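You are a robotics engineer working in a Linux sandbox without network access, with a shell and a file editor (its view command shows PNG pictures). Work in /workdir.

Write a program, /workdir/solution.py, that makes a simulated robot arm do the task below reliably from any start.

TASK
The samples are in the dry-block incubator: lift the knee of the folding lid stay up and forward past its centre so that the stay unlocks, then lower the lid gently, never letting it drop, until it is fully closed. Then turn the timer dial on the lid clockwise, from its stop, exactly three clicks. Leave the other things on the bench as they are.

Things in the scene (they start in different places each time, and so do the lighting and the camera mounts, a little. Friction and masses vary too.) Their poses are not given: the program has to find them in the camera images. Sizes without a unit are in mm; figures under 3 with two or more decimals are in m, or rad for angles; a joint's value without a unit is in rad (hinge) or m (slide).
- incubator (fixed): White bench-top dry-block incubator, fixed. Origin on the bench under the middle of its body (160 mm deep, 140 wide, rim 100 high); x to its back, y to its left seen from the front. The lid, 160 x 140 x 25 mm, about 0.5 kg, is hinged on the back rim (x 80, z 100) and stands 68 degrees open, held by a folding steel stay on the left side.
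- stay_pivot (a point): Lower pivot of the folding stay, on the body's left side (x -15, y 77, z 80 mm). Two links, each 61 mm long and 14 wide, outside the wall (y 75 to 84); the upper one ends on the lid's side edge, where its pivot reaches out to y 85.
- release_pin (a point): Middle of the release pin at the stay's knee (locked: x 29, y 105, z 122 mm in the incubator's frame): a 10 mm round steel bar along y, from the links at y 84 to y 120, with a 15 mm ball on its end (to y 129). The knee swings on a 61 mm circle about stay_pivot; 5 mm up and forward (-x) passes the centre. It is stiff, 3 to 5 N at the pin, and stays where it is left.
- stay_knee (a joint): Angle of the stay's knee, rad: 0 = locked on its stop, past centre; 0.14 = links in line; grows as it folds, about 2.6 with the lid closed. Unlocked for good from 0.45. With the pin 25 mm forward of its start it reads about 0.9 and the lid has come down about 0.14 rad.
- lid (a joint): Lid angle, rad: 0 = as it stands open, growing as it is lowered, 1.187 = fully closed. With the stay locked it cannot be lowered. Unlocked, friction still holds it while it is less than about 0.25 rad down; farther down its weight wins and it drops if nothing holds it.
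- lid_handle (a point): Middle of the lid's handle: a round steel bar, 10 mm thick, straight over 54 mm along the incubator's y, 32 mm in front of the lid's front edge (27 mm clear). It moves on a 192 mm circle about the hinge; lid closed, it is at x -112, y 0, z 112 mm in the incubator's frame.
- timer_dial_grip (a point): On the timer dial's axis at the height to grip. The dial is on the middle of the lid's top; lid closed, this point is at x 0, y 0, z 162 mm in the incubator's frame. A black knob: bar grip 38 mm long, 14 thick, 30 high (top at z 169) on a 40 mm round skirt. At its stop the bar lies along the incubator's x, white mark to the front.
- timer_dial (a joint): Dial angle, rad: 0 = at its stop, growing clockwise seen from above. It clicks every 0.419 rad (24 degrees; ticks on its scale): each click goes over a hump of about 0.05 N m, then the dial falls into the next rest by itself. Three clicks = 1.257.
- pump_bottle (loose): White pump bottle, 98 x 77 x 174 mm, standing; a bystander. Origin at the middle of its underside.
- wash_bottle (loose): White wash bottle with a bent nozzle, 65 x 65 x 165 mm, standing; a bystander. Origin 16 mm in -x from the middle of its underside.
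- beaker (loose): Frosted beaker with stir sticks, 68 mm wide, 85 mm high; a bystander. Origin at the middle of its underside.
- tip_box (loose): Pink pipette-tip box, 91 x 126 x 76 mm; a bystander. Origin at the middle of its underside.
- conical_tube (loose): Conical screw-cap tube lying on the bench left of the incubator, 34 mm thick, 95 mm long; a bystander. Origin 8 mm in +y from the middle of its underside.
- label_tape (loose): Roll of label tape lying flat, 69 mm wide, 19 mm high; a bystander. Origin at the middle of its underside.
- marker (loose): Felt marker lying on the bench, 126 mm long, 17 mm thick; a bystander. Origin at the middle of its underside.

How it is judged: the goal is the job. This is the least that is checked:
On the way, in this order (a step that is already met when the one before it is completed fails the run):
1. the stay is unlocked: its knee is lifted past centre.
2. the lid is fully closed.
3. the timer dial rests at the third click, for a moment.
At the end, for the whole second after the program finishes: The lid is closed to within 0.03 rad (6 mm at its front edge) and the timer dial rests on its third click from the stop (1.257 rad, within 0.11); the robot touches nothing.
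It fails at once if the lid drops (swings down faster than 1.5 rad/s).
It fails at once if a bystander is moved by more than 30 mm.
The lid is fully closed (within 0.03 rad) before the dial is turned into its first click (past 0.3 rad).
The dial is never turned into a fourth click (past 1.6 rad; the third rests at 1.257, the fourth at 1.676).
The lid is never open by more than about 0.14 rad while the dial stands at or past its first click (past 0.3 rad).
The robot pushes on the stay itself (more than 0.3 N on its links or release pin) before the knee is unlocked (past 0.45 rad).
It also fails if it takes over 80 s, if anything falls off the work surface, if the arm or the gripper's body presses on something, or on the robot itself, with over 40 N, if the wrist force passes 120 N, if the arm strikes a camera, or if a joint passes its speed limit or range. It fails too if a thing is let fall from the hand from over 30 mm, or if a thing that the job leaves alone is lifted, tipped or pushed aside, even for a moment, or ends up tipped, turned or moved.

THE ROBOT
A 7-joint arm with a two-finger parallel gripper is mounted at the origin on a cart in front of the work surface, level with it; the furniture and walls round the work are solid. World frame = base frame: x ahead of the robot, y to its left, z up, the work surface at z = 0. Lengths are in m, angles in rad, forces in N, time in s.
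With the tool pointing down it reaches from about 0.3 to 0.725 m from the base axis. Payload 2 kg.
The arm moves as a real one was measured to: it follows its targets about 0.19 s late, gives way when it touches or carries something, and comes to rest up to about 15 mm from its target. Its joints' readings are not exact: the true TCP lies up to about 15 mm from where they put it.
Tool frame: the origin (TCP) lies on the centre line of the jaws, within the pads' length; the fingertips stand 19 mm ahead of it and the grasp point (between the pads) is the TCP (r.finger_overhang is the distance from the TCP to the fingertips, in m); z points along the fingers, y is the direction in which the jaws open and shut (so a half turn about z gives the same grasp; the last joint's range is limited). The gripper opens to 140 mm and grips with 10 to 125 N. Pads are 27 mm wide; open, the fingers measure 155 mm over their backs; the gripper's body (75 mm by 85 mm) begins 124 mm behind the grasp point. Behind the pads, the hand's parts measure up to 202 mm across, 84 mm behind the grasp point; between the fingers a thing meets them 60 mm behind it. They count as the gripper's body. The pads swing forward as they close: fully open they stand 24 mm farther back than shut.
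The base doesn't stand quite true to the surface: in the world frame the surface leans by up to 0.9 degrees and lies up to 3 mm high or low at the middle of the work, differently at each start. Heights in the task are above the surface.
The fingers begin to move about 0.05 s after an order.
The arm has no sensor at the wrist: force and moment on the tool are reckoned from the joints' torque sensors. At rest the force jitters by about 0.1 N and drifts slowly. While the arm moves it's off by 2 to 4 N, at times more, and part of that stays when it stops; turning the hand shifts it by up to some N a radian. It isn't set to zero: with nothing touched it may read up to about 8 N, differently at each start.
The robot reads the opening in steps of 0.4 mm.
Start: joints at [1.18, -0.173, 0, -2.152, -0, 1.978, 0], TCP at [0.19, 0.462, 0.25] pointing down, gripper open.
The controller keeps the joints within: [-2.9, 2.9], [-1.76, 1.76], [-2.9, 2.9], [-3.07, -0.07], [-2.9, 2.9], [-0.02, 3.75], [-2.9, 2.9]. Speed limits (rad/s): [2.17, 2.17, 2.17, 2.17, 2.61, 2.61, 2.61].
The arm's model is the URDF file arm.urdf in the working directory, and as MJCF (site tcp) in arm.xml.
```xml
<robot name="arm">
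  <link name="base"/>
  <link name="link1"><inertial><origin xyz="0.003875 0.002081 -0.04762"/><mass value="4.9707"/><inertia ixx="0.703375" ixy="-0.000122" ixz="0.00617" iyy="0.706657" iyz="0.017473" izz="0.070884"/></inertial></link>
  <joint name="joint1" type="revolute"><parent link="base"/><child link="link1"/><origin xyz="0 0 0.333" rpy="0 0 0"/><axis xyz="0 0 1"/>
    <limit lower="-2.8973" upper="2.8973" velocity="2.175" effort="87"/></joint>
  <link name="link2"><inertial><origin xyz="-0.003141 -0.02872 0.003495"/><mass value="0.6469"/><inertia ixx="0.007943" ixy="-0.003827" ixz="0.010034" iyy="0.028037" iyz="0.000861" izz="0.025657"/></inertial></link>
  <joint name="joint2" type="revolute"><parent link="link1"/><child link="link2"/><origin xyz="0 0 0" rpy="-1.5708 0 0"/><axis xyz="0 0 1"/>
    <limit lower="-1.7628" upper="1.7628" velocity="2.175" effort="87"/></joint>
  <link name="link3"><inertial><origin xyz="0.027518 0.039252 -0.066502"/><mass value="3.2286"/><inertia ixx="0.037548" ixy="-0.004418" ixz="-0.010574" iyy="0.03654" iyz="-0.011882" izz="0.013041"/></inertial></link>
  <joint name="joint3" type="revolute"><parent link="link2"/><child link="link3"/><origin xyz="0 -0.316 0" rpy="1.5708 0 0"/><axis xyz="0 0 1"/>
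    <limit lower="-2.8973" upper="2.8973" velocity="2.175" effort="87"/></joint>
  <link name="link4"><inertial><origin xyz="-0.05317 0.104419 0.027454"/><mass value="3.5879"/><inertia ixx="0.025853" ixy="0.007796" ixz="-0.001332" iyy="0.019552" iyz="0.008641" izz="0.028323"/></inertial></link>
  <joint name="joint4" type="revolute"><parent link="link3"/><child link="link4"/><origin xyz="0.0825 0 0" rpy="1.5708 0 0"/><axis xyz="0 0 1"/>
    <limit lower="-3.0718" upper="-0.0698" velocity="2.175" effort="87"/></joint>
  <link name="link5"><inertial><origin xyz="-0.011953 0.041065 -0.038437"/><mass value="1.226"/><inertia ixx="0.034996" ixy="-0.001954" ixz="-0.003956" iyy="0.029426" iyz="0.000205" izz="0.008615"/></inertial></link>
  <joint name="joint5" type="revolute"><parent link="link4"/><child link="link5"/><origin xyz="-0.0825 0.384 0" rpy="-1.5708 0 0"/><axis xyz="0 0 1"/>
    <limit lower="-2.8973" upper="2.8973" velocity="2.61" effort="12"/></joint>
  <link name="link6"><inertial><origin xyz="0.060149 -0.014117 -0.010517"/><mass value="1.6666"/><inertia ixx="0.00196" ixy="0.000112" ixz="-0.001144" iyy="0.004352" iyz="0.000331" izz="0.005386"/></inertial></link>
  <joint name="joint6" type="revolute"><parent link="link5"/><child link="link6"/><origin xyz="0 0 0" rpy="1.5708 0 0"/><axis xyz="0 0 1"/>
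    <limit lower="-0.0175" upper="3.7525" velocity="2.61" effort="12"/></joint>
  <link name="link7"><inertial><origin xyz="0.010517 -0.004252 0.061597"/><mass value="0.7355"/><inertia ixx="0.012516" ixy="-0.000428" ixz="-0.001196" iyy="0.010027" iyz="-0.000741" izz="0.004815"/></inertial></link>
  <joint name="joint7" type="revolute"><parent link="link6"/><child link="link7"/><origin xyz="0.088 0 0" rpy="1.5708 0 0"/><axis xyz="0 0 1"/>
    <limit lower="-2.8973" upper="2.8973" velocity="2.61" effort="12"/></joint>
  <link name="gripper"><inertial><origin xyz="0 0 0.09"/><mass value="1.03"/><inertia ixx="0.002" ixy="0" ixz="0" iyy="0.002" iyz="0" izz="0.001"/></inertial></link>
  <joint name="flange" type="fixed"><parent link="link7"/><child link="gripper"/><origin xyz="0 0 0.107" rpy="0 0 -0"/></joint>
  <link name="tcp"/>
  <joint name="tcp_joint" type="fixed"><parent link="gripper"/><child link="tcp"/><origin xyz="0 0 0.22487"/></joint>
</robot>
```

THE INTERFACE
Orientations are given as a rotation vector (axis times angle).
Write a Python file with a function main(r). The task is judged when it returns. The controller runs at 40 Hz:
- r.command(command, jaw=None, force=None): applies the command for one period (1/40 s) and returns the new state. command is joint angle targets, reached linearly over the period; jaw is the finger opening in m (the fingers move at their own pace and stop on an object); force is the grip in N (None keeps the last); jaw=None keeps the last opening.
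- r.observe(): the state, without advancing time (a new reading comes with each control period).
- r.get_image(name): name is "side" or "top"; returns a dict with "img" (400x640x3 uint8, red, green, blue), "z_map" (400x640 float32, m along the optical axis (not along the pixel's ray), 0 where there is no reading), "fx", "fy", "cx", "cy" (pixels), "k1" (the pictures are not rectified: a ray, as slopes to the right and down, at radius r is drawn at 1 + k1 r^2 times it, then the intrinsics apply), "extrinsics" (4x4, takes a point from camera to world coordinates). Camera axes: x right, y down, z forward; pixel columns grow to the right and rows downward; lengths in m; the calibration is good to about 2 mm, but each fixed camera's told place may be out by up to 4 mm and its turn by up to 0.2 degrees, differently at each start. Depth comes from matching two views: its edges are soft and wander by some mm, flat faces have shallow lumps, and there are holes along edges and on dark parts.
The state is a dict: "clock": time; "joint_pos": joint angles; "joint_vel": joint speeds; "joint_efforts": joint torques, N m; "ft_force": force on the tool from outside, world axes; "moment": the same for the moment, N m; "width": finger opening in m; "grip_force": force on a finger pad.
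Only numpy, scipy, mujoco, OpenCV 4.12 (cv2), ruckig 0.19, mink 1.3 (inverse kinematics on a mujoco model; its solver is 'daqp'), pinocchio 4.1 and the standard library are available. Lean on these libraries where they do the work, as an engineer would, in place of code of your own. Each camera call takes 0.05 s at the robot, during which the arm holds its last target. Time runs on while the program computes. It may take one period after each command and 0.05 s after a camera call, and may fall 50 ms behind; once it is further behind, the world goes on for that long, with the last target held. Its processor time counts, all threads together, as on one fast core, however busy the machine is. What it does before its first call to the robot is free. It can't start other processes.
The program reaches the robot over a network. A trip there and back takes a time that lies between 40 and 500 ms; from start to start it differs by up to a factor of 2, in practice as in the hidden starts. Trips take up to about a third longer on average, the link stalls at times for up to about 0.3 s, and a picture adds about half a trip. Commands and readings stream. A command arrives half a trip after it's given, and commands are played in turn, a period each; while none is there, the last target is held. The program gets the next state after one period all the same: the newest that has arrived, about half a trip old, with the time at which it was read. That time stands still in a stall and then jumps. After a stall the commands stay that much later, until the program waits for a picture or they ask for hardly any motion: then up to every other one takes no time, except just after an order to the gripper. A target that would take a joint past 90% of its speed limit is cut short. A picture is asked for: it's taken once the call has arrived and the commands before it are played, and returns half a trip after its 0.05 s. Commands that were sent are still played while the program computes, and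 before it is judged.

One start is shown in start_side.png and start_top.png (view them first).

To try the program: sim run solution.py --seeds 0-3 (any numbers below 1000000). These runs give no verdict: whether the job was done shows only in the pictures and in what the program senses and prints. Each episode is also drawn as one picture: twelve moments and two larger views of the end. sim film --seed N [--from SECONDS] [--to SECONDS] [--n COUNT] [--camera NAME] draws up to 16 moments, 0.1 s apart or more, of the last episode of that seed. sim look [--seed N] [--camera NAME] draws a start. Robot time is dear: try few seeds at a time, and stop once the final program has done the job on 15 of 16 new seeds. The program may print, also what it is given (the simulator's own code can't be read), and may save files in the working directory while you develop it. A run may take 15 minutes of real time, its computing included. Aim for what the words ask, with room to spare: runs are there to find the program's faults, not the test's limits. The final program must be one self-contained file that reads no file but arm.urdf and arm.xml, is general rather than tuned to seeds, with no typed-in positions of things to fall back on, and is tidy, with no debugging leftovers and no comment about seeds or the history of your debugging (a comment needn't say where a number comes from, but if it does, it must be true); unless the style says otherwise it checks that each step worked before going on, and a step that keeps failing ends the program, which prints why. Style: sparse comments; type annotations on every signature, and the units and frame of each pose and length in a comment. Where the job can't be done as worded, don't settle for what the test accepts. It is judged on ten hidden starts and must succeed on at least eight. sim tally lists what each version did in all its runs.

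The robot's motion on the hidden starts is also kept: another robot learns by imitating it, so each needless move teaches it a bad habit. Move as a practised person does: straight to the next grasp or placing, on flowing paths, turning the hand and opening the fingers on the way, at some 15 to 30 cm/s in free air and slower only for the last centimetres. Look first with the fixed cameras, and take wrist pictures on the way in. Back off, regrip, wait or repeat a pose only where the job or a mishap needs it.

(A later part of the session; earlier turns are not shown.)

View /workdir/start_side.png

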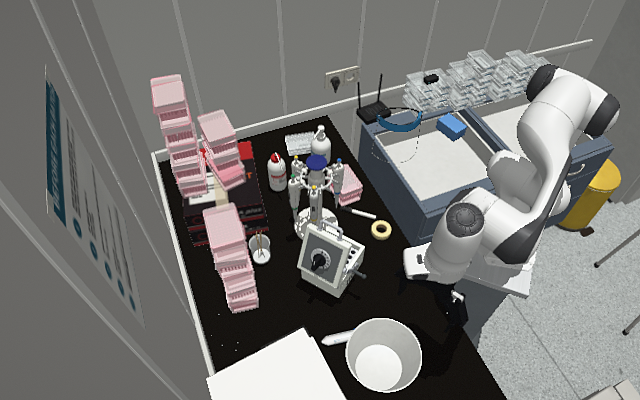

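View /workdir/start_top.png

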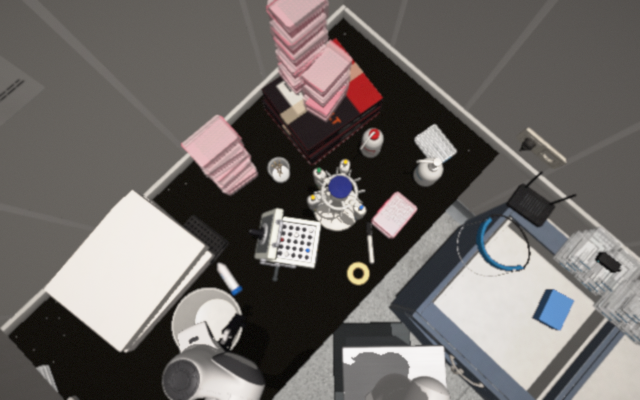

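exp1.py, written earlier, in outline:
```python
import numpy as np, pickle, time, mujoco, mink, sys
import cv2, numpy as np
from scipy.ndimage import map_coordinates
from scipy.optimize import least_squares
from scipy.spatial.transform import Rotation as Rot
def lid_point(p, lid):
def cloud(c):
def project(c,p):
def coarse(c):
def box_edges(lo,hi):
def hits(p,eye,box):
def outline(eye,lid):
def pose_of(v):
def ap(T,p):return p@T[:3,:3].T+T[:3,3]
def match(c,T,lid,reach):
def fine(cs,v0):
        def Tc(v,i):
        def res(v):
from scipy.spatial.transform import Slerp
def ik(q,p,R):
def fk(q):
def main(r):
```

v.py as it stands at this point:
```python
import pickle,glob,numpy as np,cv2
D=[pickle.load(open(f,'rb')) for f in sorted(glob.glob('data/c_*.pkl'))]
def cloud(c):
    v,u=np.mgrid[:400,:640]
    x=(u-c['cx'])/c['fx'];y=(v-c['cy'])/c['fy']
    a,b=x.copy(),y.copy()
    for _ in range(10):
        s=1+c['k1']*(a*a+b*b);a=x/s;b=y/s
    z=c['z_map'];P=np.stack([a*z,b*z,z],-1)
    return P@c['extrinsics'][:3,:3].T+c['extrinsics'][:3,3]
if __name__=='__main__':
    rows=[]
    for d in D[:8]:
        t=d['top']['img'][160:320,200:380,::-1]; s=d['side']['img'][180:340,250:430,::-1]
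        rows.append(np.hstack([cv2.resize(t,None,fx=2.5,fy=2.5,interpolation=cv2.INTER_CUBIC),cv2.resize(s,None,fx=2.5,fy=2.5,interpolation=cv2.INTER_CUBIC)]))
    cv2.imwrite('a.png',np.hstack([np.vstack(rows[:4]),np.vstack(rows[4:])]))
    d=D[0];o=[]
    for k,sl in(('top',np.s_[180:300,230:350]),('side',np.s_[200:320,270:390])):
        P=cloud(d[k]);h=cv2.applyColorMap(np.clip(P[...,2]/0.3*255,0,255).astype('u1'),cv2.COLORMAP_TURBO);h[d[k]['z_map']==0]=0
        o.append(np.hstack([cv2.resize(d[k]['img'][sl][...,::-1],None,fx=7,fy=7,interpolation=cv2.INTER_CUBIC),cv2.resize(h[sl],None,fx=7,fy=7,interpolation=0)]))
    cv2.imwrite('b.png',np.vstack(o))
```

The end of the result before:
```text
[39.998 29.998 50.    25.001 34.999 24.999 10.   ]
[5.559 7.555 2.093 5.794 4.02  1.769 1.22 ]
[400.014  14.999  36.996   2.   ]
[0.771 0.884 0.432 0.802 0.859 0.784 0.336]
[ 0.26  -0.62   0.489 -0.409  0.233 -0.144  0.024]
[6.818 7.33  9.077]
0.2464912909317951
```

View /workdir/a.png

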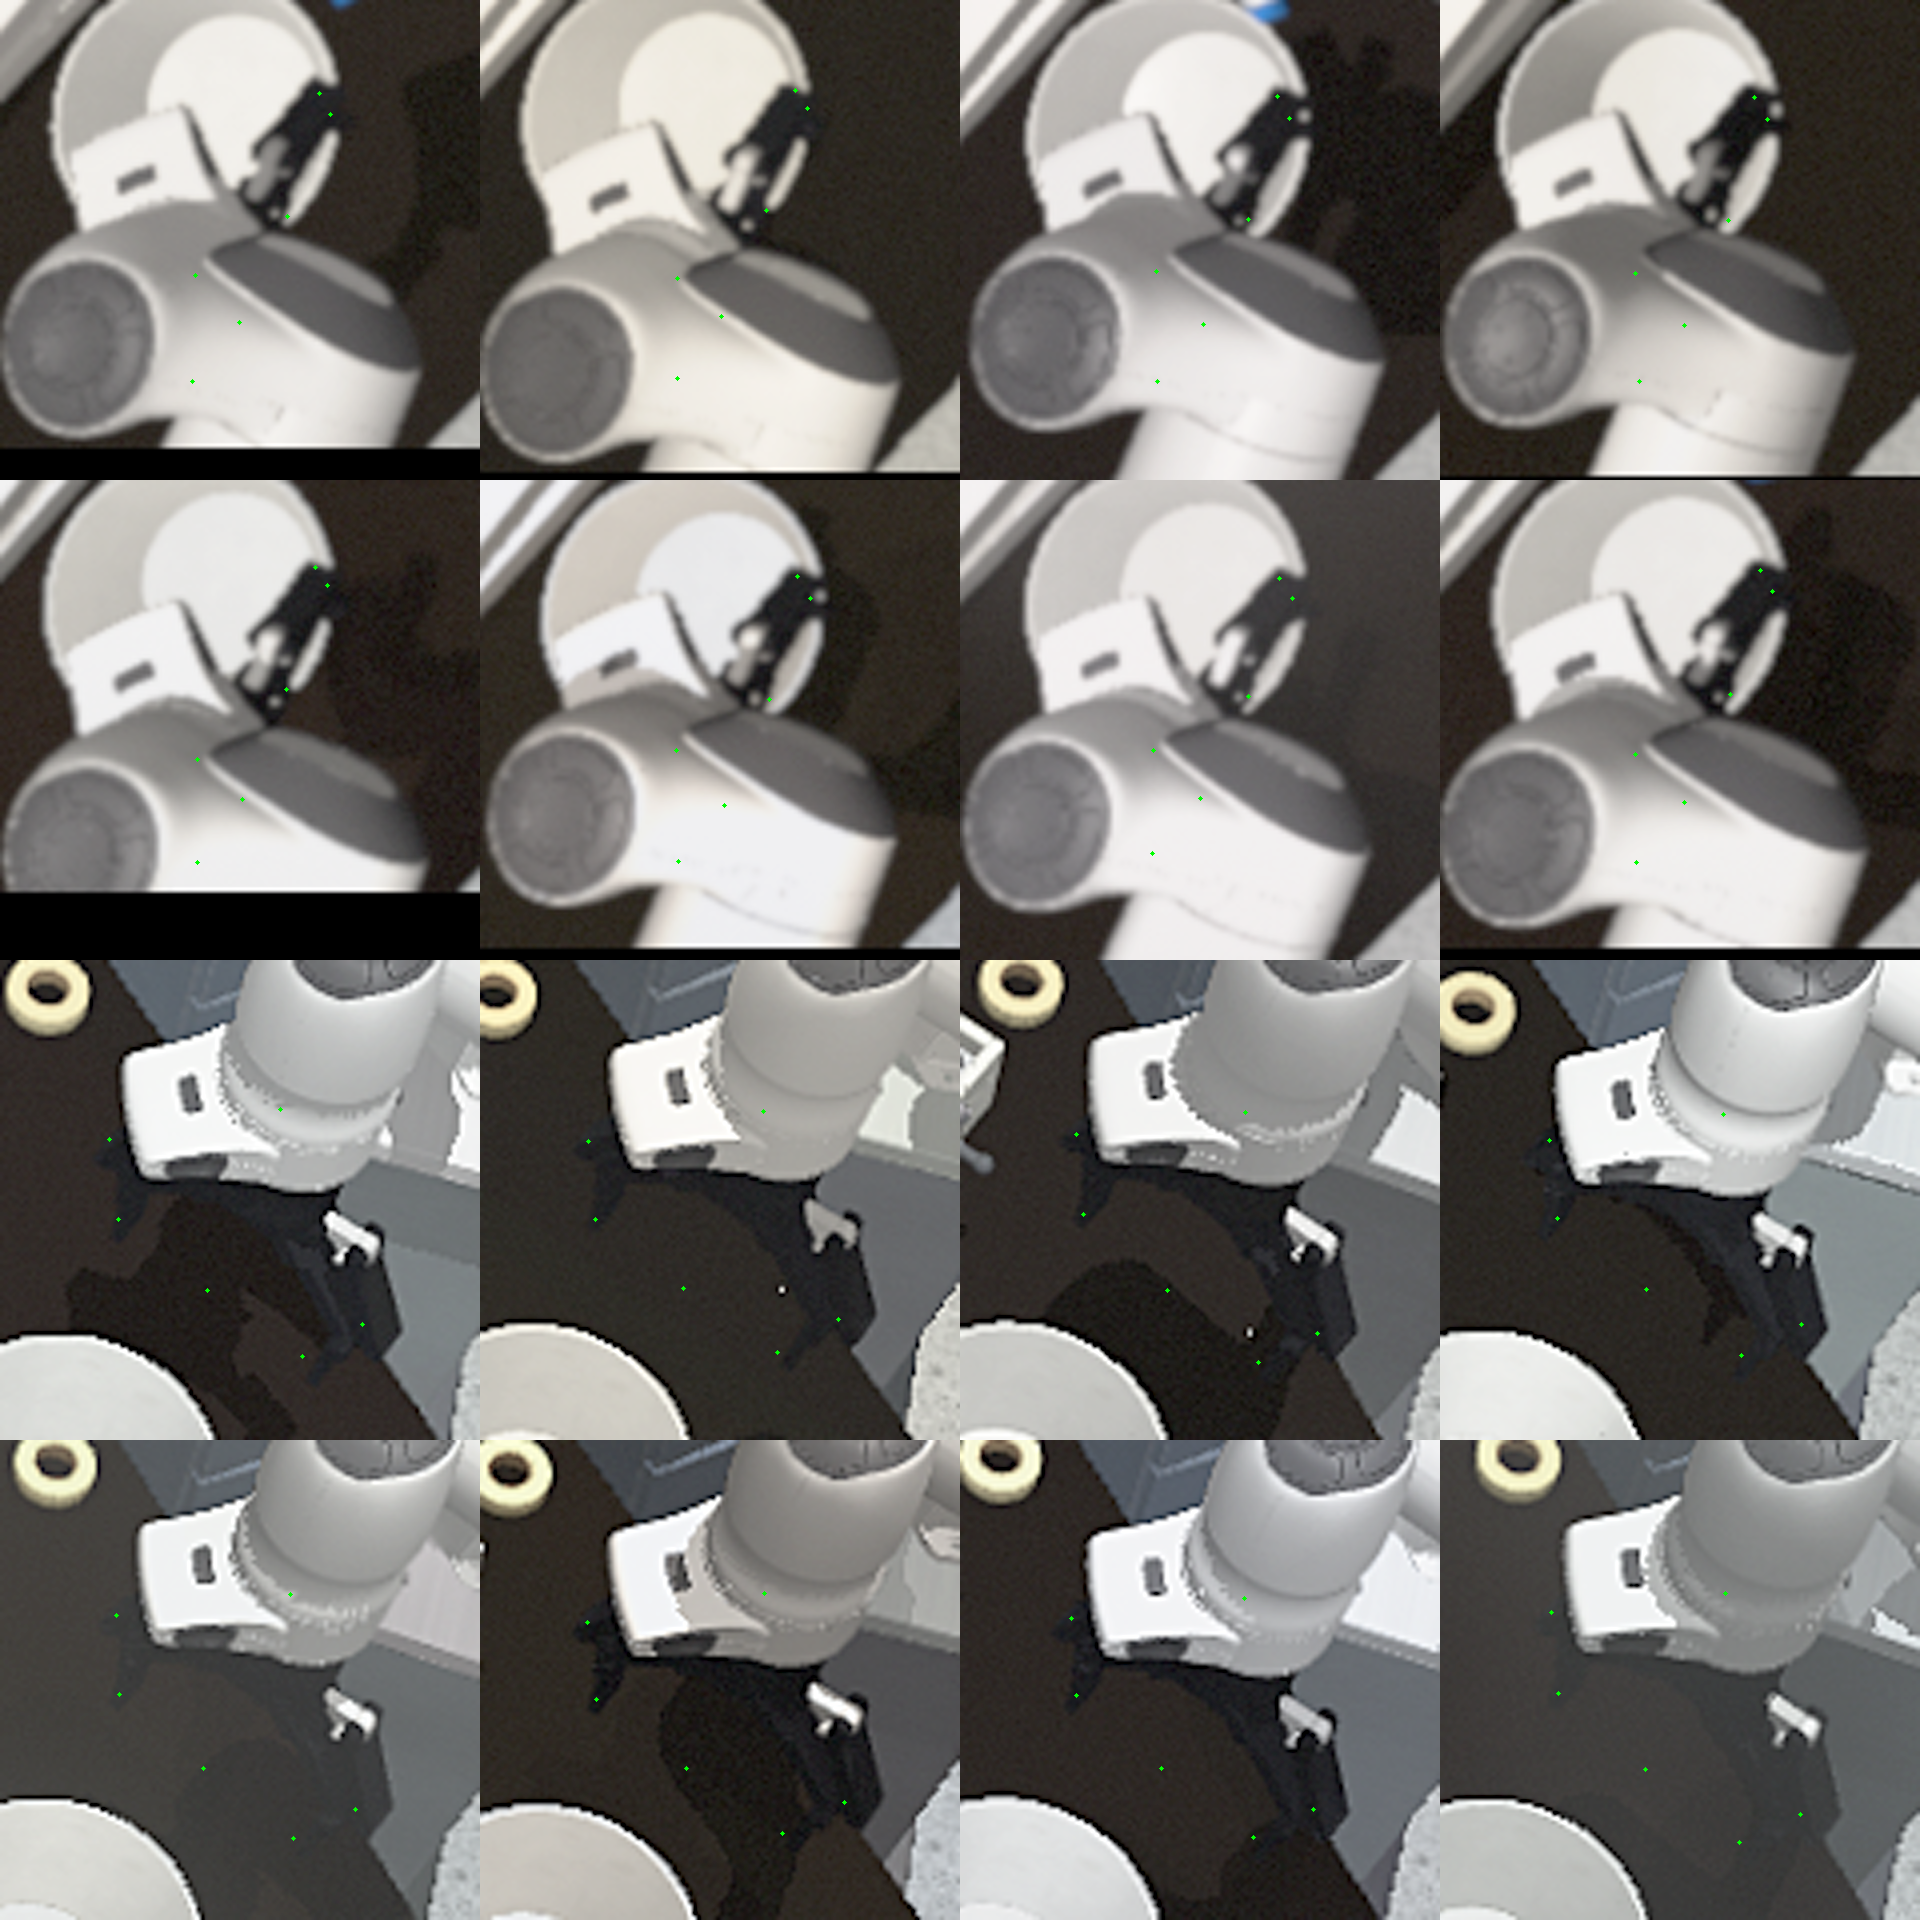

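```bash
cd /workdir; cat > an4.py <<'E'
from exp1 import *;from v import D
from scipy.optimize import brentq
for th in range(44,96,4):
    k=np.array([-.015,0,.08])+.061*np.array([np.cos(np.radians(th)),0,np.sin(np.radians(th))])
    try:l=brentq(lambda l:np.linalg.norm(lid_point([.01,0,.1125],l)-k)-.061,-.05,.8)
    except:continue
    u=lid_point([.01,0,.1125],l)-k;print(th,round((th-43.7)*1.065,1),np.round(k*1000),round(l,3),round(np.radians(th)-np.arctan2(u[2],u[0])+.14,2))
out=[]
for d in D:
    b=coarse(d['top']);cs=[d['top'],d['side']];v=fine(cs,[b[1],b[2],0,b[3],0,0])[0];v[4:6]=0;Ti=np.linalg.inv(pose_of(v))
    im=np.zeros((500,500,3),'u1')
    p=np.vstack([ap(Ti,cloud(c)) for c in cs]);p=p[(p[:,2]>.05)&(abs(p[:,:2])<.25).all(1)];p=p[np.argsort(p[:,2])]
    col=cv2.applyColorMap(np.clip(p[:,2]/.4*255,0,255).astype('u1'),cv2.COLORMAP_TURBO).reshape(-1,3)
    for a,c in zip(p,col):cv2.circle(im,(int(250-a[1]*1000),int(250-a[0]*1000)),1,tuple(map(int,c)),-1)
    cv2.circle(im,(250,250),75,(255,)*3);cv2.circle(im,(250,250),100,(255,)*3);cv2.line(im,(205,250),(205,500),(255,)*3);out.append(im)
cv2.imwrite('a.png',np.vstack([np.hstack(out[:4]),np.hstack(out[4:])]))
E
python an4.py
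```

View /workdir/a.png

```text
44 0.3 [ 29.   0. 122.] -0.024 0.01
48 4.6 [ 26.   0. 125.] -0.029 0.16
52 8.8 [ 23.   0. 128.] -0.023 0.29
56 13.1 [ 19.   0. 131.] -0.008 0.42
60 17.4 [ 16.   0. 133.] 0.015 0.55
64 21.6 [ 12.   0. 135.] 0.044 0.66
68 25.9 [  8.   0. 137.] 0.078 0.78
72 30.1 [  4.   0. 138.] 0.118 0.89
76 34.4 [ -0.   0. 139.] 0.161 1.01
80 38.7 [ -4.   0. 140.] 0.209 1.11
84 42.9 [ -9.   0. 141.] 0.26 1.22
88 47.2 [-13.   0. 141.] 0.315 1.33
92 51.4 [-17.   0. 141.] 0.373 1.44
```

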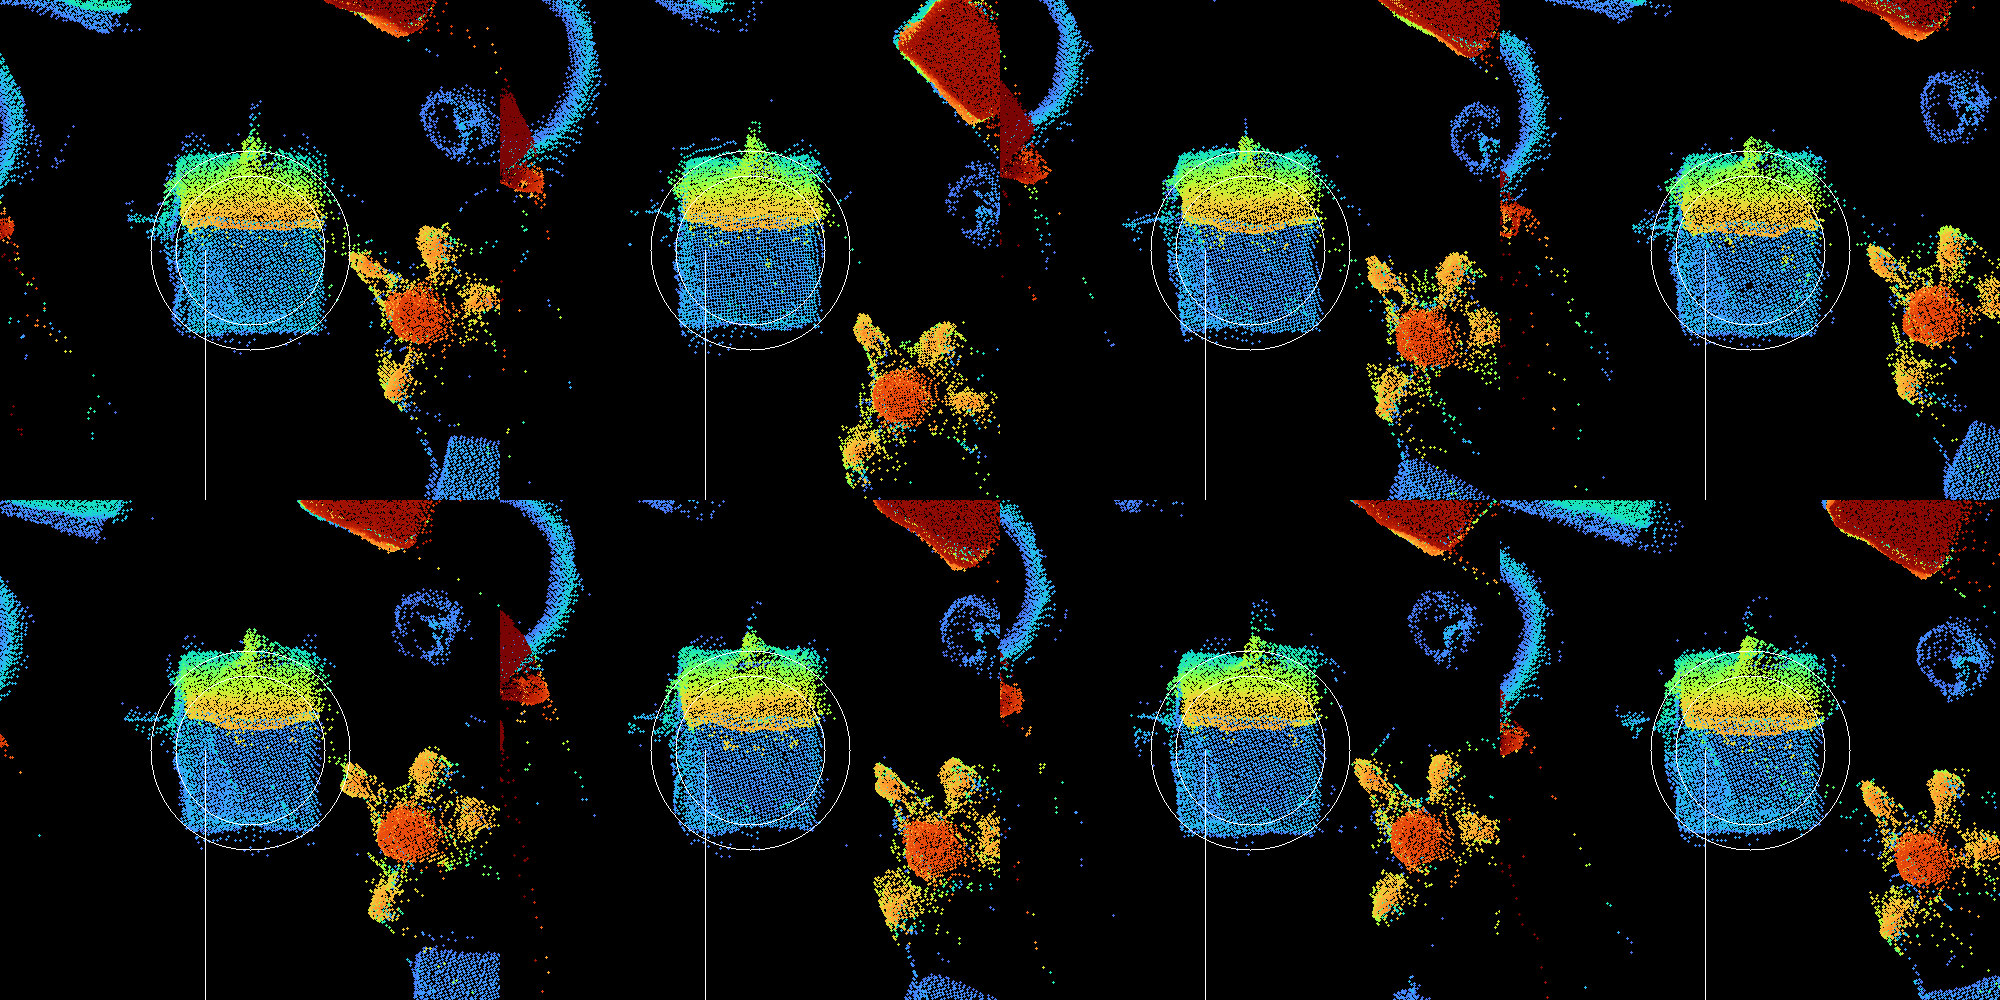

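```bash
cd /workdir; cat > solution.py <<'E'
"""Unlock the incubator's lid stay, lower the lid and turn the timer dial three clicks.

Lengths are in m, angles in rad, forces in N and times in s throughout.
Frames: world (the robot's base), tool (z along the fingers, y across the jaws) and
incubator (on the bench under the middle of its body; x to its back, y to its left).
"""
from itertools import product
from typing import Any, Callable

import cv2
import mink
import mujoco
import numpy as np
from ruckig import InputParameter, Ruckig, Trajectory
from scipy.interpolate import BPoly
from scipy.ndimage import map_coordinates
from scipy.optimize import least_squares
from scipy.spatial.transform import RigidTransform as Pose
from scipy.spatial.transform import Rotation

Array = np.ndarray
Picture = dict[str, Any]
Path = Callable[[Array], tuple[Array, Rotation]]  # progress 0..1 -> TCP positions (m), tool turns

PERIOD = 1 / 40  # s
ATTEMPTS = 3

# Points in m in the incubator's frame, with the lid closed and the stay locked.
BODY = np.array([[-0.080, -0.070, 0.0], [0.080, 0.070, 0.100]])  # opposite corners
LID = np.array([[-0.080, -0.070, 0.100], [0.080, 0.070, 0.125]])
HINGE = np.array([0.080, 0.0, 0.100])
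HANDLE = np.array([-0.112, 0.0, 0.112])
STAY_PIVOT = np.array([-0.015, 0.077, 0.080])
PIN_GRIP = np.array([0.029, 0.118, 0.122])  # near the ball, so that the pads clear the links
DIAL_GRIP = np.array([0.0, 0.0, 0.167])  # the fingertips clear the skirt

LID_CLOSED = 1.187  # rad down from where the lid stands open
LID_UNLOCKED = 0.05  # rad; the knee is well past centre once the lid is this far down
PIN_SWING = 0.44  # rad about the stay's pivot: unlocked, with friction still holding the lid
DIAL_TURN = 1.257  # rad

# Tool orientations in the incubator's frame.
JAWS_ALONG_X = Rotation.from_matrix([[0, -1, 0], [-1, 0, 0], [0, 0, -1]])
AT_PIN = Rotation.from_rotvec([-0.25, 0, 0]) * JAWS_ALONG_X
AT_HANDLE = Rotation.from_rotvec([0, -0.5, 0]) * JAWS_ALONG_X
AT_DIAL = Rotation.from_rotvec([0, 0, np.pi / 2]) * JAWS_ALONG_X

# The arm's servo as a spring and damper with dry friction, fitted to free-air moves.
JOINT_STIFFNESS = np.diag([40.0, 30, 50, 25, 35, 25, 10])  # N m/rad
JOINT_DAMPING = np.diag([5.0, 7, 5, 5.5, 3.8, 1.9, 1.2])  # N m s/rad
FLANGE_STIFFNESS = np.diag([400.0, 400, 400, 15, 15, 15])  # N/m, N m/rad
FLANGE_DAMPING = np.diag([37.0, 37, 37, 2, 2, 2])  # N s/m, N m s/rad
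FRICTION = np.array([0.77, 0.88, 0.7, 0.8, 0.86, 0.78, 0.33])  # N m
TORQUE_BIAS = np.array([0.26, -0.62, 0.2, -0.41, 0.23, -0.14, 0.02])  # N m


class StepFailed(Exception):
    """A step of the job did not work."""


def swing(point: Array, pivot: Array, angle: Array | float) -> Array:
    """Swing points (m, incubator frame) over the top towards the front by angle (rad)."""
    turn = Rotation.from_rotvec(np.multiply.outer(angle, [0.0, -1.0, 0.0]))
    return pivot + turn.apply(point - pivot)


def on_lid(point: Array, lid: Array | float) -> Array:
    """Where a point of the closed lid is at lid angle lid (rad); m, incubator frame."""
    return swing(point, HINGE, lid - LID_CLOSED)


# ---------------------------------------------------------------- seeing

def point_cloud(picture: Picture) -> Array:
    """The depth readings as points (m, world frame)."""
    rows, cols = np.nonzero(picture["z_map"])
    drawn = np.c_[(cols - picture["cx"]) / picture["fx"], (rows - picture["cy"]) / picture["fy"]]
    slopes = drawn
    for _ in range(4):
        slopes = drawn / (1 + picture["k1"] * (slopes[:, :1] ** 2 + slopes[:, 1:] ** 2))
    points = np.c_[slopes, np.ones(len(rows))] * picture["z_map"][rows, cols, None]
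    return points @ picture["extrinsics"][:3, :3].T + picture["extrinsics"][:3, 3]


def project(picture: Picture, points: Array) -> Array:
    """Pixels (column, row) of points (m, world frame)."""
    local = (points - picture["extrinsics"][:3, 3]) @ picture["extrinsics"][:3, :3]
    slopes = local[:, :2] / local[:, 2:]
    drawn = slopes * (1 + picture["k1"] * (slopes ** 2).sum(1, keepdims=True))
    return drawn * [picture["fx"], picture["fy"]] + [picture["cx"], picture["cy"]]


def search_heights(cloud: Array) -> Array:
    """Rough x, y (m, world frame) and yaw (rad) of the incubator, searched over the arm's reach."""
    cell, corner, shape = 0.006, np.array([0.0, -0.87]), (145, 290)  # m; m, world frame; cells
    index = np.floor((cloud[:, :2] - corner) / cell).astype(int)
    inside = ((index >= 0) & (index < shape)).all(1)
    height = np.full(shape, -1.0)
    np.maximum.at(height, tuple(index[inside].T), cloud[inside, 2])
    bands = ((-0.05, 0.04), (0.07, 0.125), (0.15, 0.3))  # m high: bench, block, open lid
    layers = [((height > low) & (height < high)).astype(np.float32) for low, high in bands]
    half = 25
    u, v = (np.mgrid[:2 * half + 1, :2 * half + 1] - half) * cell
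    best, found = 0.0, np.zeros(3)
    for yaw in np.radians(np.arange(0, 360, 6)):
        x, y = u * np.cos(yaw) + v * np.sin(yaw), abs(v * np.cos(yaw) - u * np.sin(yaw))
        bench = (y < 0.1) & (x > -0.11) & (x < 0.13) & ((y > 0.078) | (x < -0.088) | (x > 0.112))
        block = (y < 0.065) & (x > -0.076) & (x < 0)
        lid = (y < 0.065) & (x > 0.025) & (x < 0.075)
        score = sum(cv2.matchTemplate(layer, (mask / mask.sum()).astype(np.float32), cv2.TM_CCORR)
                    for layer, mask in zip(layers, (bench, block, lid))) / 3
        peak = np.array(np.unravel_index(score.argmax(), score.shape))
        if score.max() > best:
            best, found = score.max(), np.r_[corner + (peak + half + 0.5) * cell, yaw]
    if best < 0.65:
        raise StepFailed("no open incubator in the top camera's view")
    return found


def bench_lean(cloud: Array, centre: Array) -> Array:
    """The bench's lean as a rotation vector (rad, world frame) round centre (x, y in m, world)."""
    near = cloud[(abs(cloud[:, 2]) < 0.035) & (np.hypot(*(cloud[:, :2] - centre).T) < 0.35)]
    terms = np.c_[near[:, :2] - centre, np.ones(len(near))]
    keep = np.ones(len(near), bool)
    for _ in range(6):
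        plane = np.linalg.lstsq(terms[keep], near[keep, 2], rcond=None)[0]
        error = near[:, 2] - terms @ plane
        keep = abs(error) < 2.2 * error[keep].std()
    return np.array([plane[1], -plane[0], 0.0])


def box_outline(box: Array, radius: float, eye: Array) -> tuple[Array, Array]:
    """Points (m) and outward normals on a rounded box's outline seen from eye; all in its frame."""
    points, normals = [], []
    for axis, first, second in product(range(3), (0, 1), (0, 1)):
        across = [(axis + 1) % 3, (axis + 2) % 3]
        along = np.arange(box[0, axis] + 0.008, box[1, axis] - 0.007, 0.008)
        edge, outward = np.zeros((len(along), 3)), np.zeros(3)
        edge[:, axis], edge[:, across] = along, box[[first, second], across]
        outward[across] = 2 * first - 1, 2 * second - 1
        facing = ((eye - edge[0]) * outward)[across] > 0
        if facing[0] != facing[1]:
            normal = np.cross(np.eye(3)[axis], eye - edge[0])
            normal *= np.sign(normal @ outward) / np.linalg.norm(normal)
            points.append(edge + radius * (normal - outward))
            normals.append(np.tile(normal, (len(edge), 1)))
    return np.vstack(points), np.vstack(normals)


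def before_or_behind(box: Array, points: Array, eye: Array) -> Array:
    """Which points line up with the box as seen from eye; all in m in the box's frame."""
    low, high = (box[0] - 0.002 - points) / (eye - points), (box[1] + 0.002 - points) / (eye - points)
    return np.minimum(low, high).max(1) < np.maximum(low, high).min(1)


def incubator_outline(eye: Array) -> tuple[Array, Array]:
    """Points (m) and normals on the open incubator's outline seen from eye; incubator frame."""
    lid_eye = swing(eye, HINGE, LID_CLOSED)
    body, body_normals = box_outline(BODY, 0.003, eye)
    lid, lid_normals = box_outline(LID, 0.005, lid_eye)
    lid, lid_normals = on_lid(lid, 0.0), swing(lid_normals, np.zeros(3), -LID_CLOSED)
    keep = ~np.r_[before_or_behind(LID, swing(body, HINGE, LID_CLOSED), lid_eye),
                  before_or_behind(BODY, lid, eye)]
    return np.vstack([body, lid])[keep], np.vstack([body_normals, lid_normals])[keep]


def match_outline(picture: Picture, pose: Pose, reach: float) -> tuple[Array, Array, Array]:
    """Outline points (m, incubator frame), their bright-to-dark edge pixels and pixel normals.

    pose takes the incubator's frame to the world's; reach is in pixels.
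    """
    points, normals = incubator_outline(pose.inv().apply(picture["extrinsics"][:3, 3]))
    pixels = project(picture, pose.apply(points))
    outward = project(picture, pose.apply(points + 0.001 * normals)) - pixels
    outward /= np.linalg.norm(outward, axis=1, keepdims=True)
    steps = np.arange(-reach - 1, reach + 1.01, 0.25)
    probes = pixels[:, None] + steps[:, None] * outward[:, None]
    grey = map_coordinates(picture["img"][..., 1], [probes[..., 1], probes[..., 0]], float, order=1)
    drop = (grey[:, :-8] - grey[:, 8:]) * (grey[:, 8:] < 90)
    near_peak = abs(np.arange(drop.shape[1]) - drop.argmax(1)[:, None]) < 6
    weight = np.maximum(drop - 0.6 * drop.max(1, keepdims=True), 0) * near_peak
    shift = weight @ steps[4:-4] / (weight.sum(1) + 1e-9)
    found = drop.max(1) > 35
    if found.mean() < 0.3:
        raise StepFailed("the incubator's outline does not match the pictures")
    return points[found], (pixels + shift[:, None] * outward)[found], outward[found]


def locate_incubator(pictures: list[Picture]) -> Pose:
    """The pose that takes the incubator's frame to the world's (m), from the top and side views."""
    clouds = [point_cloud(picture) for picture in pictures]
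    rough = search_heights(clouds[0])
    lean = Rotation.from_rotvec(np.mean([bench_lean(cloud, rough[:2]) for cloud in clouds], 0))

    # The fit holds x, y, z (m, world frame), yaw (rad) and the cameras' disagreement (m, world).
    def pose_of(fit: Array, side: int) -> Pose:
        return Pose.from_components(fit[:3] + side * fit[4:], lean * Rotation.from_euler("z", fit[3]))

    def residuals(fit: Array, matches: list[tuple[Array, Array, Array]]) -> Array:
        misses = [((project(picture, pose_of(fit, side).apply(points)) - pixels) * normals).sum(1)
                  for picture, side, (points, pixels, normals) in zip(pictures, (1, -1), matches)]
        return np.r_[np.concatenate(misses) / 0.5, fit[2] / 0.002, fit[4:] / 0.003]

    fit = np.r_[rough[:2], 0.0, rough[2], np.zeros(3)]
    for reach in (6, 4, 2):
        matches = [match_outline(picture, pose_of(fit, side), reach)
                   for picture, side in zip(pictures, (1, -1))]
        fit = least_squares(residuals, fit, args=(matches,), loss="cauchy", x_scale="jac",
                            max_nfev=10, ftol=1e-4).x
    return pose_of(fit, 0)


def lid_slope(picture: Picture, incubator: Pose) -> float:
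    """The lid's angle (rad) from the depth of its top beside the dial, with the camera's bias."""
    x, y, z = (incubator.inv().apply(point_cloud(picture)) - HINGE).T
    radius = np.hypot(x, z)
    top = (abs(y) < 0.055) & (radius > 0.08) & (radius < 0.14) & ((abs(y) > 0.03) | (radius > 0.115))
    thickness = LID[1, 2] - LID[0, 2]
    angles = LID_CLOSED - np.arctan2(z[top], -x[top]) + np.arcsin(thickness / radius[top])
    angles = angles[(angles > -0.25) & (angles < 0.7)]
    if len(angles) < 50:
        raise StepFailed("the open lid is not in the side camera's view")
    return float(np.median(angles))


# ---------------------------------------------------------------- moving

def smoothstep(x: Array) -> Array:
    x = np.clip(x, 0, 1)
    return x * x * (3 - 2 * x)


def pace(length: float, speed: float, creep: float, creep_speed: float) -> Array:
    """Distance (m) covered at each period, at speed (m/s) but for the last creep (m)."""
    legs = [(length, 0.0, speed)]
    if creep > 0:
        legs = [(length, 0.0, creep_speed)]
        if length > 2 * creep:
            legs.insert(0, (length - creep, creep_speed, speed))
    goal, distances = InputParameter(1), []
    goal.max_acceleration, goal.max_jerk = [0.7], [4.0]
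    time = PERIOD
    for end, end_speed, top_speed in legs:
        goal.target_position, goal.target_velocity, goal.max_velocity = [end], [end_speed], [top_speed]
        leg = Trajectory(1)
        Ruckig(1).calculate(goal, leg)
        while time < leg.duration:
            distances.append(leg.at_time(time)[0][0])
            time += PERIOD
        time -= leg.duration
        goal.current_position, goal.current_velocity = [end], [end_speed]
    return np.array(distances + [length])


class Arm:
    """Streams tool paths. Its poses, lengths (m) and forces (N) are in the incubator's frame."""

    def __init__(self, robot: Any, model: mujoco.MjModel, incubator: Pose) -> None:
        self.robot, self.model, self.incubator = robot, model, incubator
        self.state = robot.observe()
        self.planned = mink.Configuration(model, self.state["joint_pos"])
        self.sensed = mink.Configuration(model)
        self.tool_task = mink.FrameTask("tcp", "site", position_cost=1.0, orientation_cost=0.5)
        self.elbow_task = mink.PostureTask(model, cost=[0, 0, 0.02, 0, 0, 0, 0])
        self.elbow_task.set_target_from_configuration(self.planned)
        self.limits = [mink.ConfigurationLimit(model)]
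        self.velocity = np.zeros(7)  # rad/s, planned
        self.slide = np.zeros(7)  # -1..1, the way each joint is moving
        self.push = np.zeros(3)  # N that the tool is to exert
        self.jaw = self.jaw_goal = self.state["width"]  # m
        self.jaw_speed = 0.2  # m/s
        self.grip = 20.0  # N

    def tool_pose(self, configuration: mink.Configuration) -> Pose:
        in_world = configuration.get_transform_frame_to_world("tcp", "site").as_matrix()
        return self.incubator.inv() * Pose.from_matrix(in_world)

    def target(self) -> Pose:
        return self.tool_pose(self.planned)

    def reading(self) -> Pose:
        self.sensed.update(self.state["joint_pos"])
        return self.tool_pose(self.sensed)

    def step(self, velocity: Array) -> None:
        """Command the planned joints, moving at velocity (rad/s), led by the servo's deflection."""
        data = self.planned.data
        flange, tcp, inertial = np.zeros((6, 7)), np.zeros((3, 7)), np.zeros(7)
        mujoco.mj_jacBody(self.model, data, flange[:3], flange[3:], self.model.body("gripper").id)
        mujoco.mj_jacSite(self.model, data, tcp, None, self.model.site("tcp").id)
        mujoco.mj_forward(self.model, data)
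        mujoco.mj_mulM(self.model, data, inertial, (velocity - self.velocity) / PERIOD)
        self.velocity = velocity
        self.slide += 0.5 * (np.tanh(velocity / 0.01) - self.slide)
        torque = (inertial + (JOINT_DAMPING + flange.T @ FLANGE_DAMPING @ flange) @ velocity
                  + FRICTION * self.slide + TORQUE_BIAS + self.incubator.rotation.apply(self.push) @ tcp)
        lead = np.linalg.solve(JOINT_STIFFNESS + flange.T @ FLANGE_STIFFNESS @ flange, torque)
        self.jaw += np.clip(self.jaw_goal - self.jaw, -self.jaw_speed * PERIOD, self.jaw_speed * PERIOD)
        self.state = self.robot.command(self.planned.q + lead, jaw=float(self.jaw), force=self.grip)

    def follow(self, path: Path, speed: float = 0.26, creep: float = 0.0, creep_speed: float = 0.07,
               push: Callable[[float], Array] | None = None) -> None:
        """Run along path at speed (m/s), the last creep (m) at creep_speed; push maps progress to N."""
        progress = np.linspace(0, 1, 200)
        positions, turns = path(progress)
        turning = 0.16 * (turns[1:] * turns[:-1].inv()).magnitude()  # a radian counts as 0.16 m
        lengths = np.hypot(np.linalg.norm(np.diff(positions, axis=0), axis=1), turning)
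        distance = np.r_[0, np.cumsum(lengths)]
        progress = np.interp(pace(distance[-1], speed, creep, creep_speed), distance, progress)
        for done, pose in zip(progress, (self.incubator * Pose.from_components(*path(progress))).as_matrix()):
            before = self.planned.q
            self.tool_task.set_target(mink.SE3.from_matrix(pose))
            for _ in range(2):
                change = mink.solve_ik(self.planned, [self.tool_task, self.elbow_task], 1.0, "daqp",
                                       damping=1e-6, limits=self.limits)
                self.planned.integrate_inplace(change, 1.0)
            if push:
                self.push = push(done)
            self.step((self.planned.q - before) / PERIOD)

    def curve(self, controls: list[Array], turn: Rotation, turning: tuple[float, float] = (0.0, 1.0)) -> Path:
        """A Bezier path from here by controls (m), reaching turn over the turning span of progress."""
        start = self.target()
        bezier = BPoly(np.array([start.translation, *controls])[:, None], [0, 1])
        change = (turn * start.rotation.inv()).as_rotvec()

        def path(progress: Array) -> tuple[Array, Rotation]:
            share = smoothstep((progress - turning[0]) / (turning[1] - turning[0]))
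            return bezier(progress), Rotation.from_rotvec(np.outer(share, change)) * start.rotation
        return path

    def arc(self, point: Array, pivot: Array, angle: float) -> Path:
        """The path from here, without turning, that swings a held point about pivot (m) by angle."""
        start = self.target()

        def path(progress: Array) -> tuple[Array, Rotation]:
            return (start.translation + swing(point, pivot, angle * progress) - point,
                    Rotation.concatenate([start.rotation] * len(progress)))
        return path

    def hold_until(self, done: Callable[[], bool], timeout: float = 2.0) -> None:
        for _ in range(round(timeout / PERIOD)):
            self.step(np.zeros(7))
            if done():
                return

    def still(self) -> bool:
        return bool(abs(self.state["joint_vel"]).max() < 0.02)

    def relax(self) -> None:
        """Take the pose that the arm has given way to as its target."""
        self.planned.update(self.state["joint_pos"])
        self.elbow_task.set_target_from_configuration(self.planned)
        self.push = np.zeros(3)

    def holds(self) -> bool:
        return self.state["grip_force"] > 0.4 * self.grip and 0.006 < self.state["width"] < 0.019

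    def grasp(self) -> bool:
        """Close the jaws, letting the soft arm centre itself on what is between them."""
        self.jaw_goal, self.jaw_speed = 0.0, 0.08
        self.hold_until(lambda: (self.holds() and self.still()) or self.state["width"] < 0.003)
        self.relax()
        return self.holds()

    def open(self, width: float) -> None:
        """Start opening the jaws to width (m); they go on as the arm moves."""
        self.jaw, self.jaw_goal, self.jaw_speed = self.state["width"], width, 0.15

    def release(self, width: float) -> None:
        """Open the jaws to width (m), waiting only until the pads are clear."""
        self.relax()
        self.open(width)
        clear = self.jaw + 0.016
        self.hold_until(lambda: self.jaw >= clear)


# ---------------------------------------------------------------- the job

def back(turn: Rotation, distance: float) -> Array:
    """A step of distance (m) backwards along the fingers, in the frame that turn is given in."""
    return turn.apply([0.0, 0.0, -distance])


def take(arm: Arm, name: str, path: Path, width: float) -> None:
    """Run along path with the jaws open to width (m) and grip; on a miss, feel a little deeper."""
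    arm.jaw_goal = width
    arm.follow(path, creep=0.012)
    for _ in range(ATTEMPTS - 1):
        if arm.grasp():
            return
        arm.release(width)
        here = arm.target()
        arm.follow(arm.curve([here.translation - back(here.rotation, 0.007)], here.rotation), 0.05)
    if not arm.grasp():
        raise StepFailed(f"could not grip the {name}")


def unlock_stay(arm: Arm, see_lid: Callable[[], float]) -> float:
    """Lift the knee past centre by its pin; returns the lid's angle (rad)."""
    approach = arm.curve([PIN_GRIP + [0, 0.05, 0.05], PIN_GRIP], AT_PIN, (0.0, 0.8))
    take(arm, "release pin", approach, 0.055)
    swung, angle = 0.0, PIN_SWING
    for _ in range(ATTEMPTS):
        pin = swing(PIN_GRIP, STAY_PIVOT, swung)

        def resistance(done: float) -> Array:
            tangent = np.cross([0, -1, 0], swing(pin, STAY_PIVOT, angle * done) - STAY_PIVOT)
            return 4.0 * tangent / np.linalg.norm(tangent)

        arm.follow(arm.arc(pin, STAY_PIVOT, angle), 0.05, push=resistance)
        arm.hold_until(arm.still)
        lid = see_lid()
        if lid > LID_UNLOCKED:
            arm.release(0.045)
            return lid
        if not arm.holds():
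            raise StepFailed("the release pin slipped from the fingers")
        swung, angle = swung + angle, 0.12
    raise StepFailed("the stay did not unlock")


def close_lid(arm: Arm, lid: float) -> None:
    """Take the handle of the lid, which stands lid (rad) down, and lower it onto the rim."""
    handle, here = on_lid(HANDLE, lid), arm.target().translation
    grip = handle - back(AT_HANDLE, 0.002)
    over = grip + back(AT_HANDLE, 0.075)
    controls = [here + back(AT_PIN, 0.08), over + [0, 0.13, 0.01], over, grip]
    take(arm, "lid's handle", arm.curve(controls, AT_HANDLE, (0.1, 0.8)), 0.05)

    # The target sinks past the rim: the lid is seated when the hand stays behind it.
    angle = LID_CLOSED - lid + 0.07
    for _ in range(ATTEMPTS):
        arm.follow(arm.arc(on_lid(HANDLE, lid), HINGE, angle), 0.13, creep=0.025, creep_speed=0.04)
        arm.hold_until(arm.still)
        if not arm.holds():
            raise StepFailed("the lid's handle slipped from the fingers")
        height = arm.reading().translation[2]
        if height - arm.target().translation[2] > 0.006:
            if height - HANDLE[2] > 0.025:
                raise StepFailed("the lid stopped short of the rim")
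            arm.release(0.03)
            return
        lid, angle = lid + angle, 0.05
    raise StepFailed("the lid did not come to rest on the rim")


def set_timer(arm: Arm) -> None:
    """Turn the dial three clicks clockwise and lift the hand clear."""
    here = arm.target().translation
    controls = [here + back(AT_HANDLE, 0.06), here + [0, 0, 0.14], DIAL_GRIP + [0, 0, 0.085], DIAL_GRIP]
    take(arm, "timer dial", arm.curve(controls, AT_DIAL, (0.15, 0.85)), 0.044)
    start, left = arm.target().rotation, DIAL_TURN
    for _ in range(ATTEMPTS):
        pose = arm.target()
        arm.follow(arm.curve([pose.translation], Rotation.from_euler("z", -left) * pose.rotation), 0.15)
        arm.hold_until(arm.still)
        if not arm.holds():
            raise StepFailed("the dial slipped from the fingers")
        left = DIAL_TURN + (arm.reading().rotation * start.inv()).as_rotvec()[2]
        if abs(left) < 0.08:
            arm.release(0.044)
            pose = arm.target()
            arm.follow(arm.curve([pose.translation + [0, 0, 0.06]], pose.rotation))
            arm.hold_until(arm.still)
            return
    raise StepFailed("the dial did not reach its third click")


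def look(robot: Any) -> tuple[Pose, float]:
    """The incubator's pose (m, to the world frame) and the slope (rad) that its open lid shows."""
    for attempt in range(1, ATTEMPTS + 1):
        top, side = robot.get_image("top"), robot.get_image("side")
        try:
            incubator = locate_incubator([top, side])
            return incubator, lid_slope(side, incubator)
        except StepFailed:
            if attempt == ATTEMPTS:
                raise


def main(r: Any) -> None:
    model = mujoco.MjModel.from_xml_path("arm.xml")
    try:
        incubator, open_slope = look(r)
        arm = Arm(r, model, incubator)
        lid = unlock_stay(arm, lambda: lid_slope(r.get_image("side"), incubator) - open_slope)
        close_lid(arm, lid)
        set_timer(arm)
    except StepFailed as reason:
        print(f"Stopped: {reason}.")
    else:
        print("Done: stay unlocked, lid closed, dial on its third click.")
E
cat > t1.py <<'E'
from solution import *;from v import D;import time,scipy
print(scipy.__version__)
np.set_printoptions(suppress=True,precision=4)
for d in D:
    t=time.process_time();T=locate_incubator([d['top'],d['side']]);t=time.process_time()-t
    T2=locate_incubator([d['top2'],d['side2']])
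    print(T.translation,T.rotation.as_rotvec(),T2.translation-T.translation,round(t,2),round(lid_slope(d['side'],T),3),round(lid_slope(d['side2'],T),3))
E
OMP_NUM_THREADS=1 python t1.py
```

```text
1.16.1
[0.4777 0.2976 0.0018] [ 0.0074 -0.0028  1.1027] [-0.     -0.0001 -0.0003] 0.56 0.005 0.005
[ 0.47    0.3315 -0.0014] [0.0091 0.0136 1.4314] [0.0001 0.0002 0.0006] 0.32 0.009 0.006
[ 0.4497  0.2912 -0.0001] [-0.0102 -0.012   1.302 ] [-0.0001 -0.     -0.0001] 0.32 -0.05 -0.043
[ 0.4635  0.3011 -0.0016] [ 0.0083 -0.0087  1.1284] [-0.  0.  0.] 0.34 -0.023 -0.024
[ 0.492   0.3082 -0.0052] [0.0057 0.0086 1.1288] [ 0.0001 -0.     -0.0005] 0.36 -0.048 -0.058
[ 0.4524  0.3092 -0.0004] [ 0.0108 -0.0077  1.271 ] [ 0. -0. -0.] 0.31 -0.069 -0.074
[ 0.4748  0.301  -0.0001] [0.0054 0.0064 1.2301] [-0.0001 -0.     -0.0004] 0.31 -0.032 -0.022
[ 0.4784  0.3289 -0.0002] [ 0.0065 -0.0147  1.1789] [0.0001 0.0001 0.0002] 0.33 -0.037 -0.037
```

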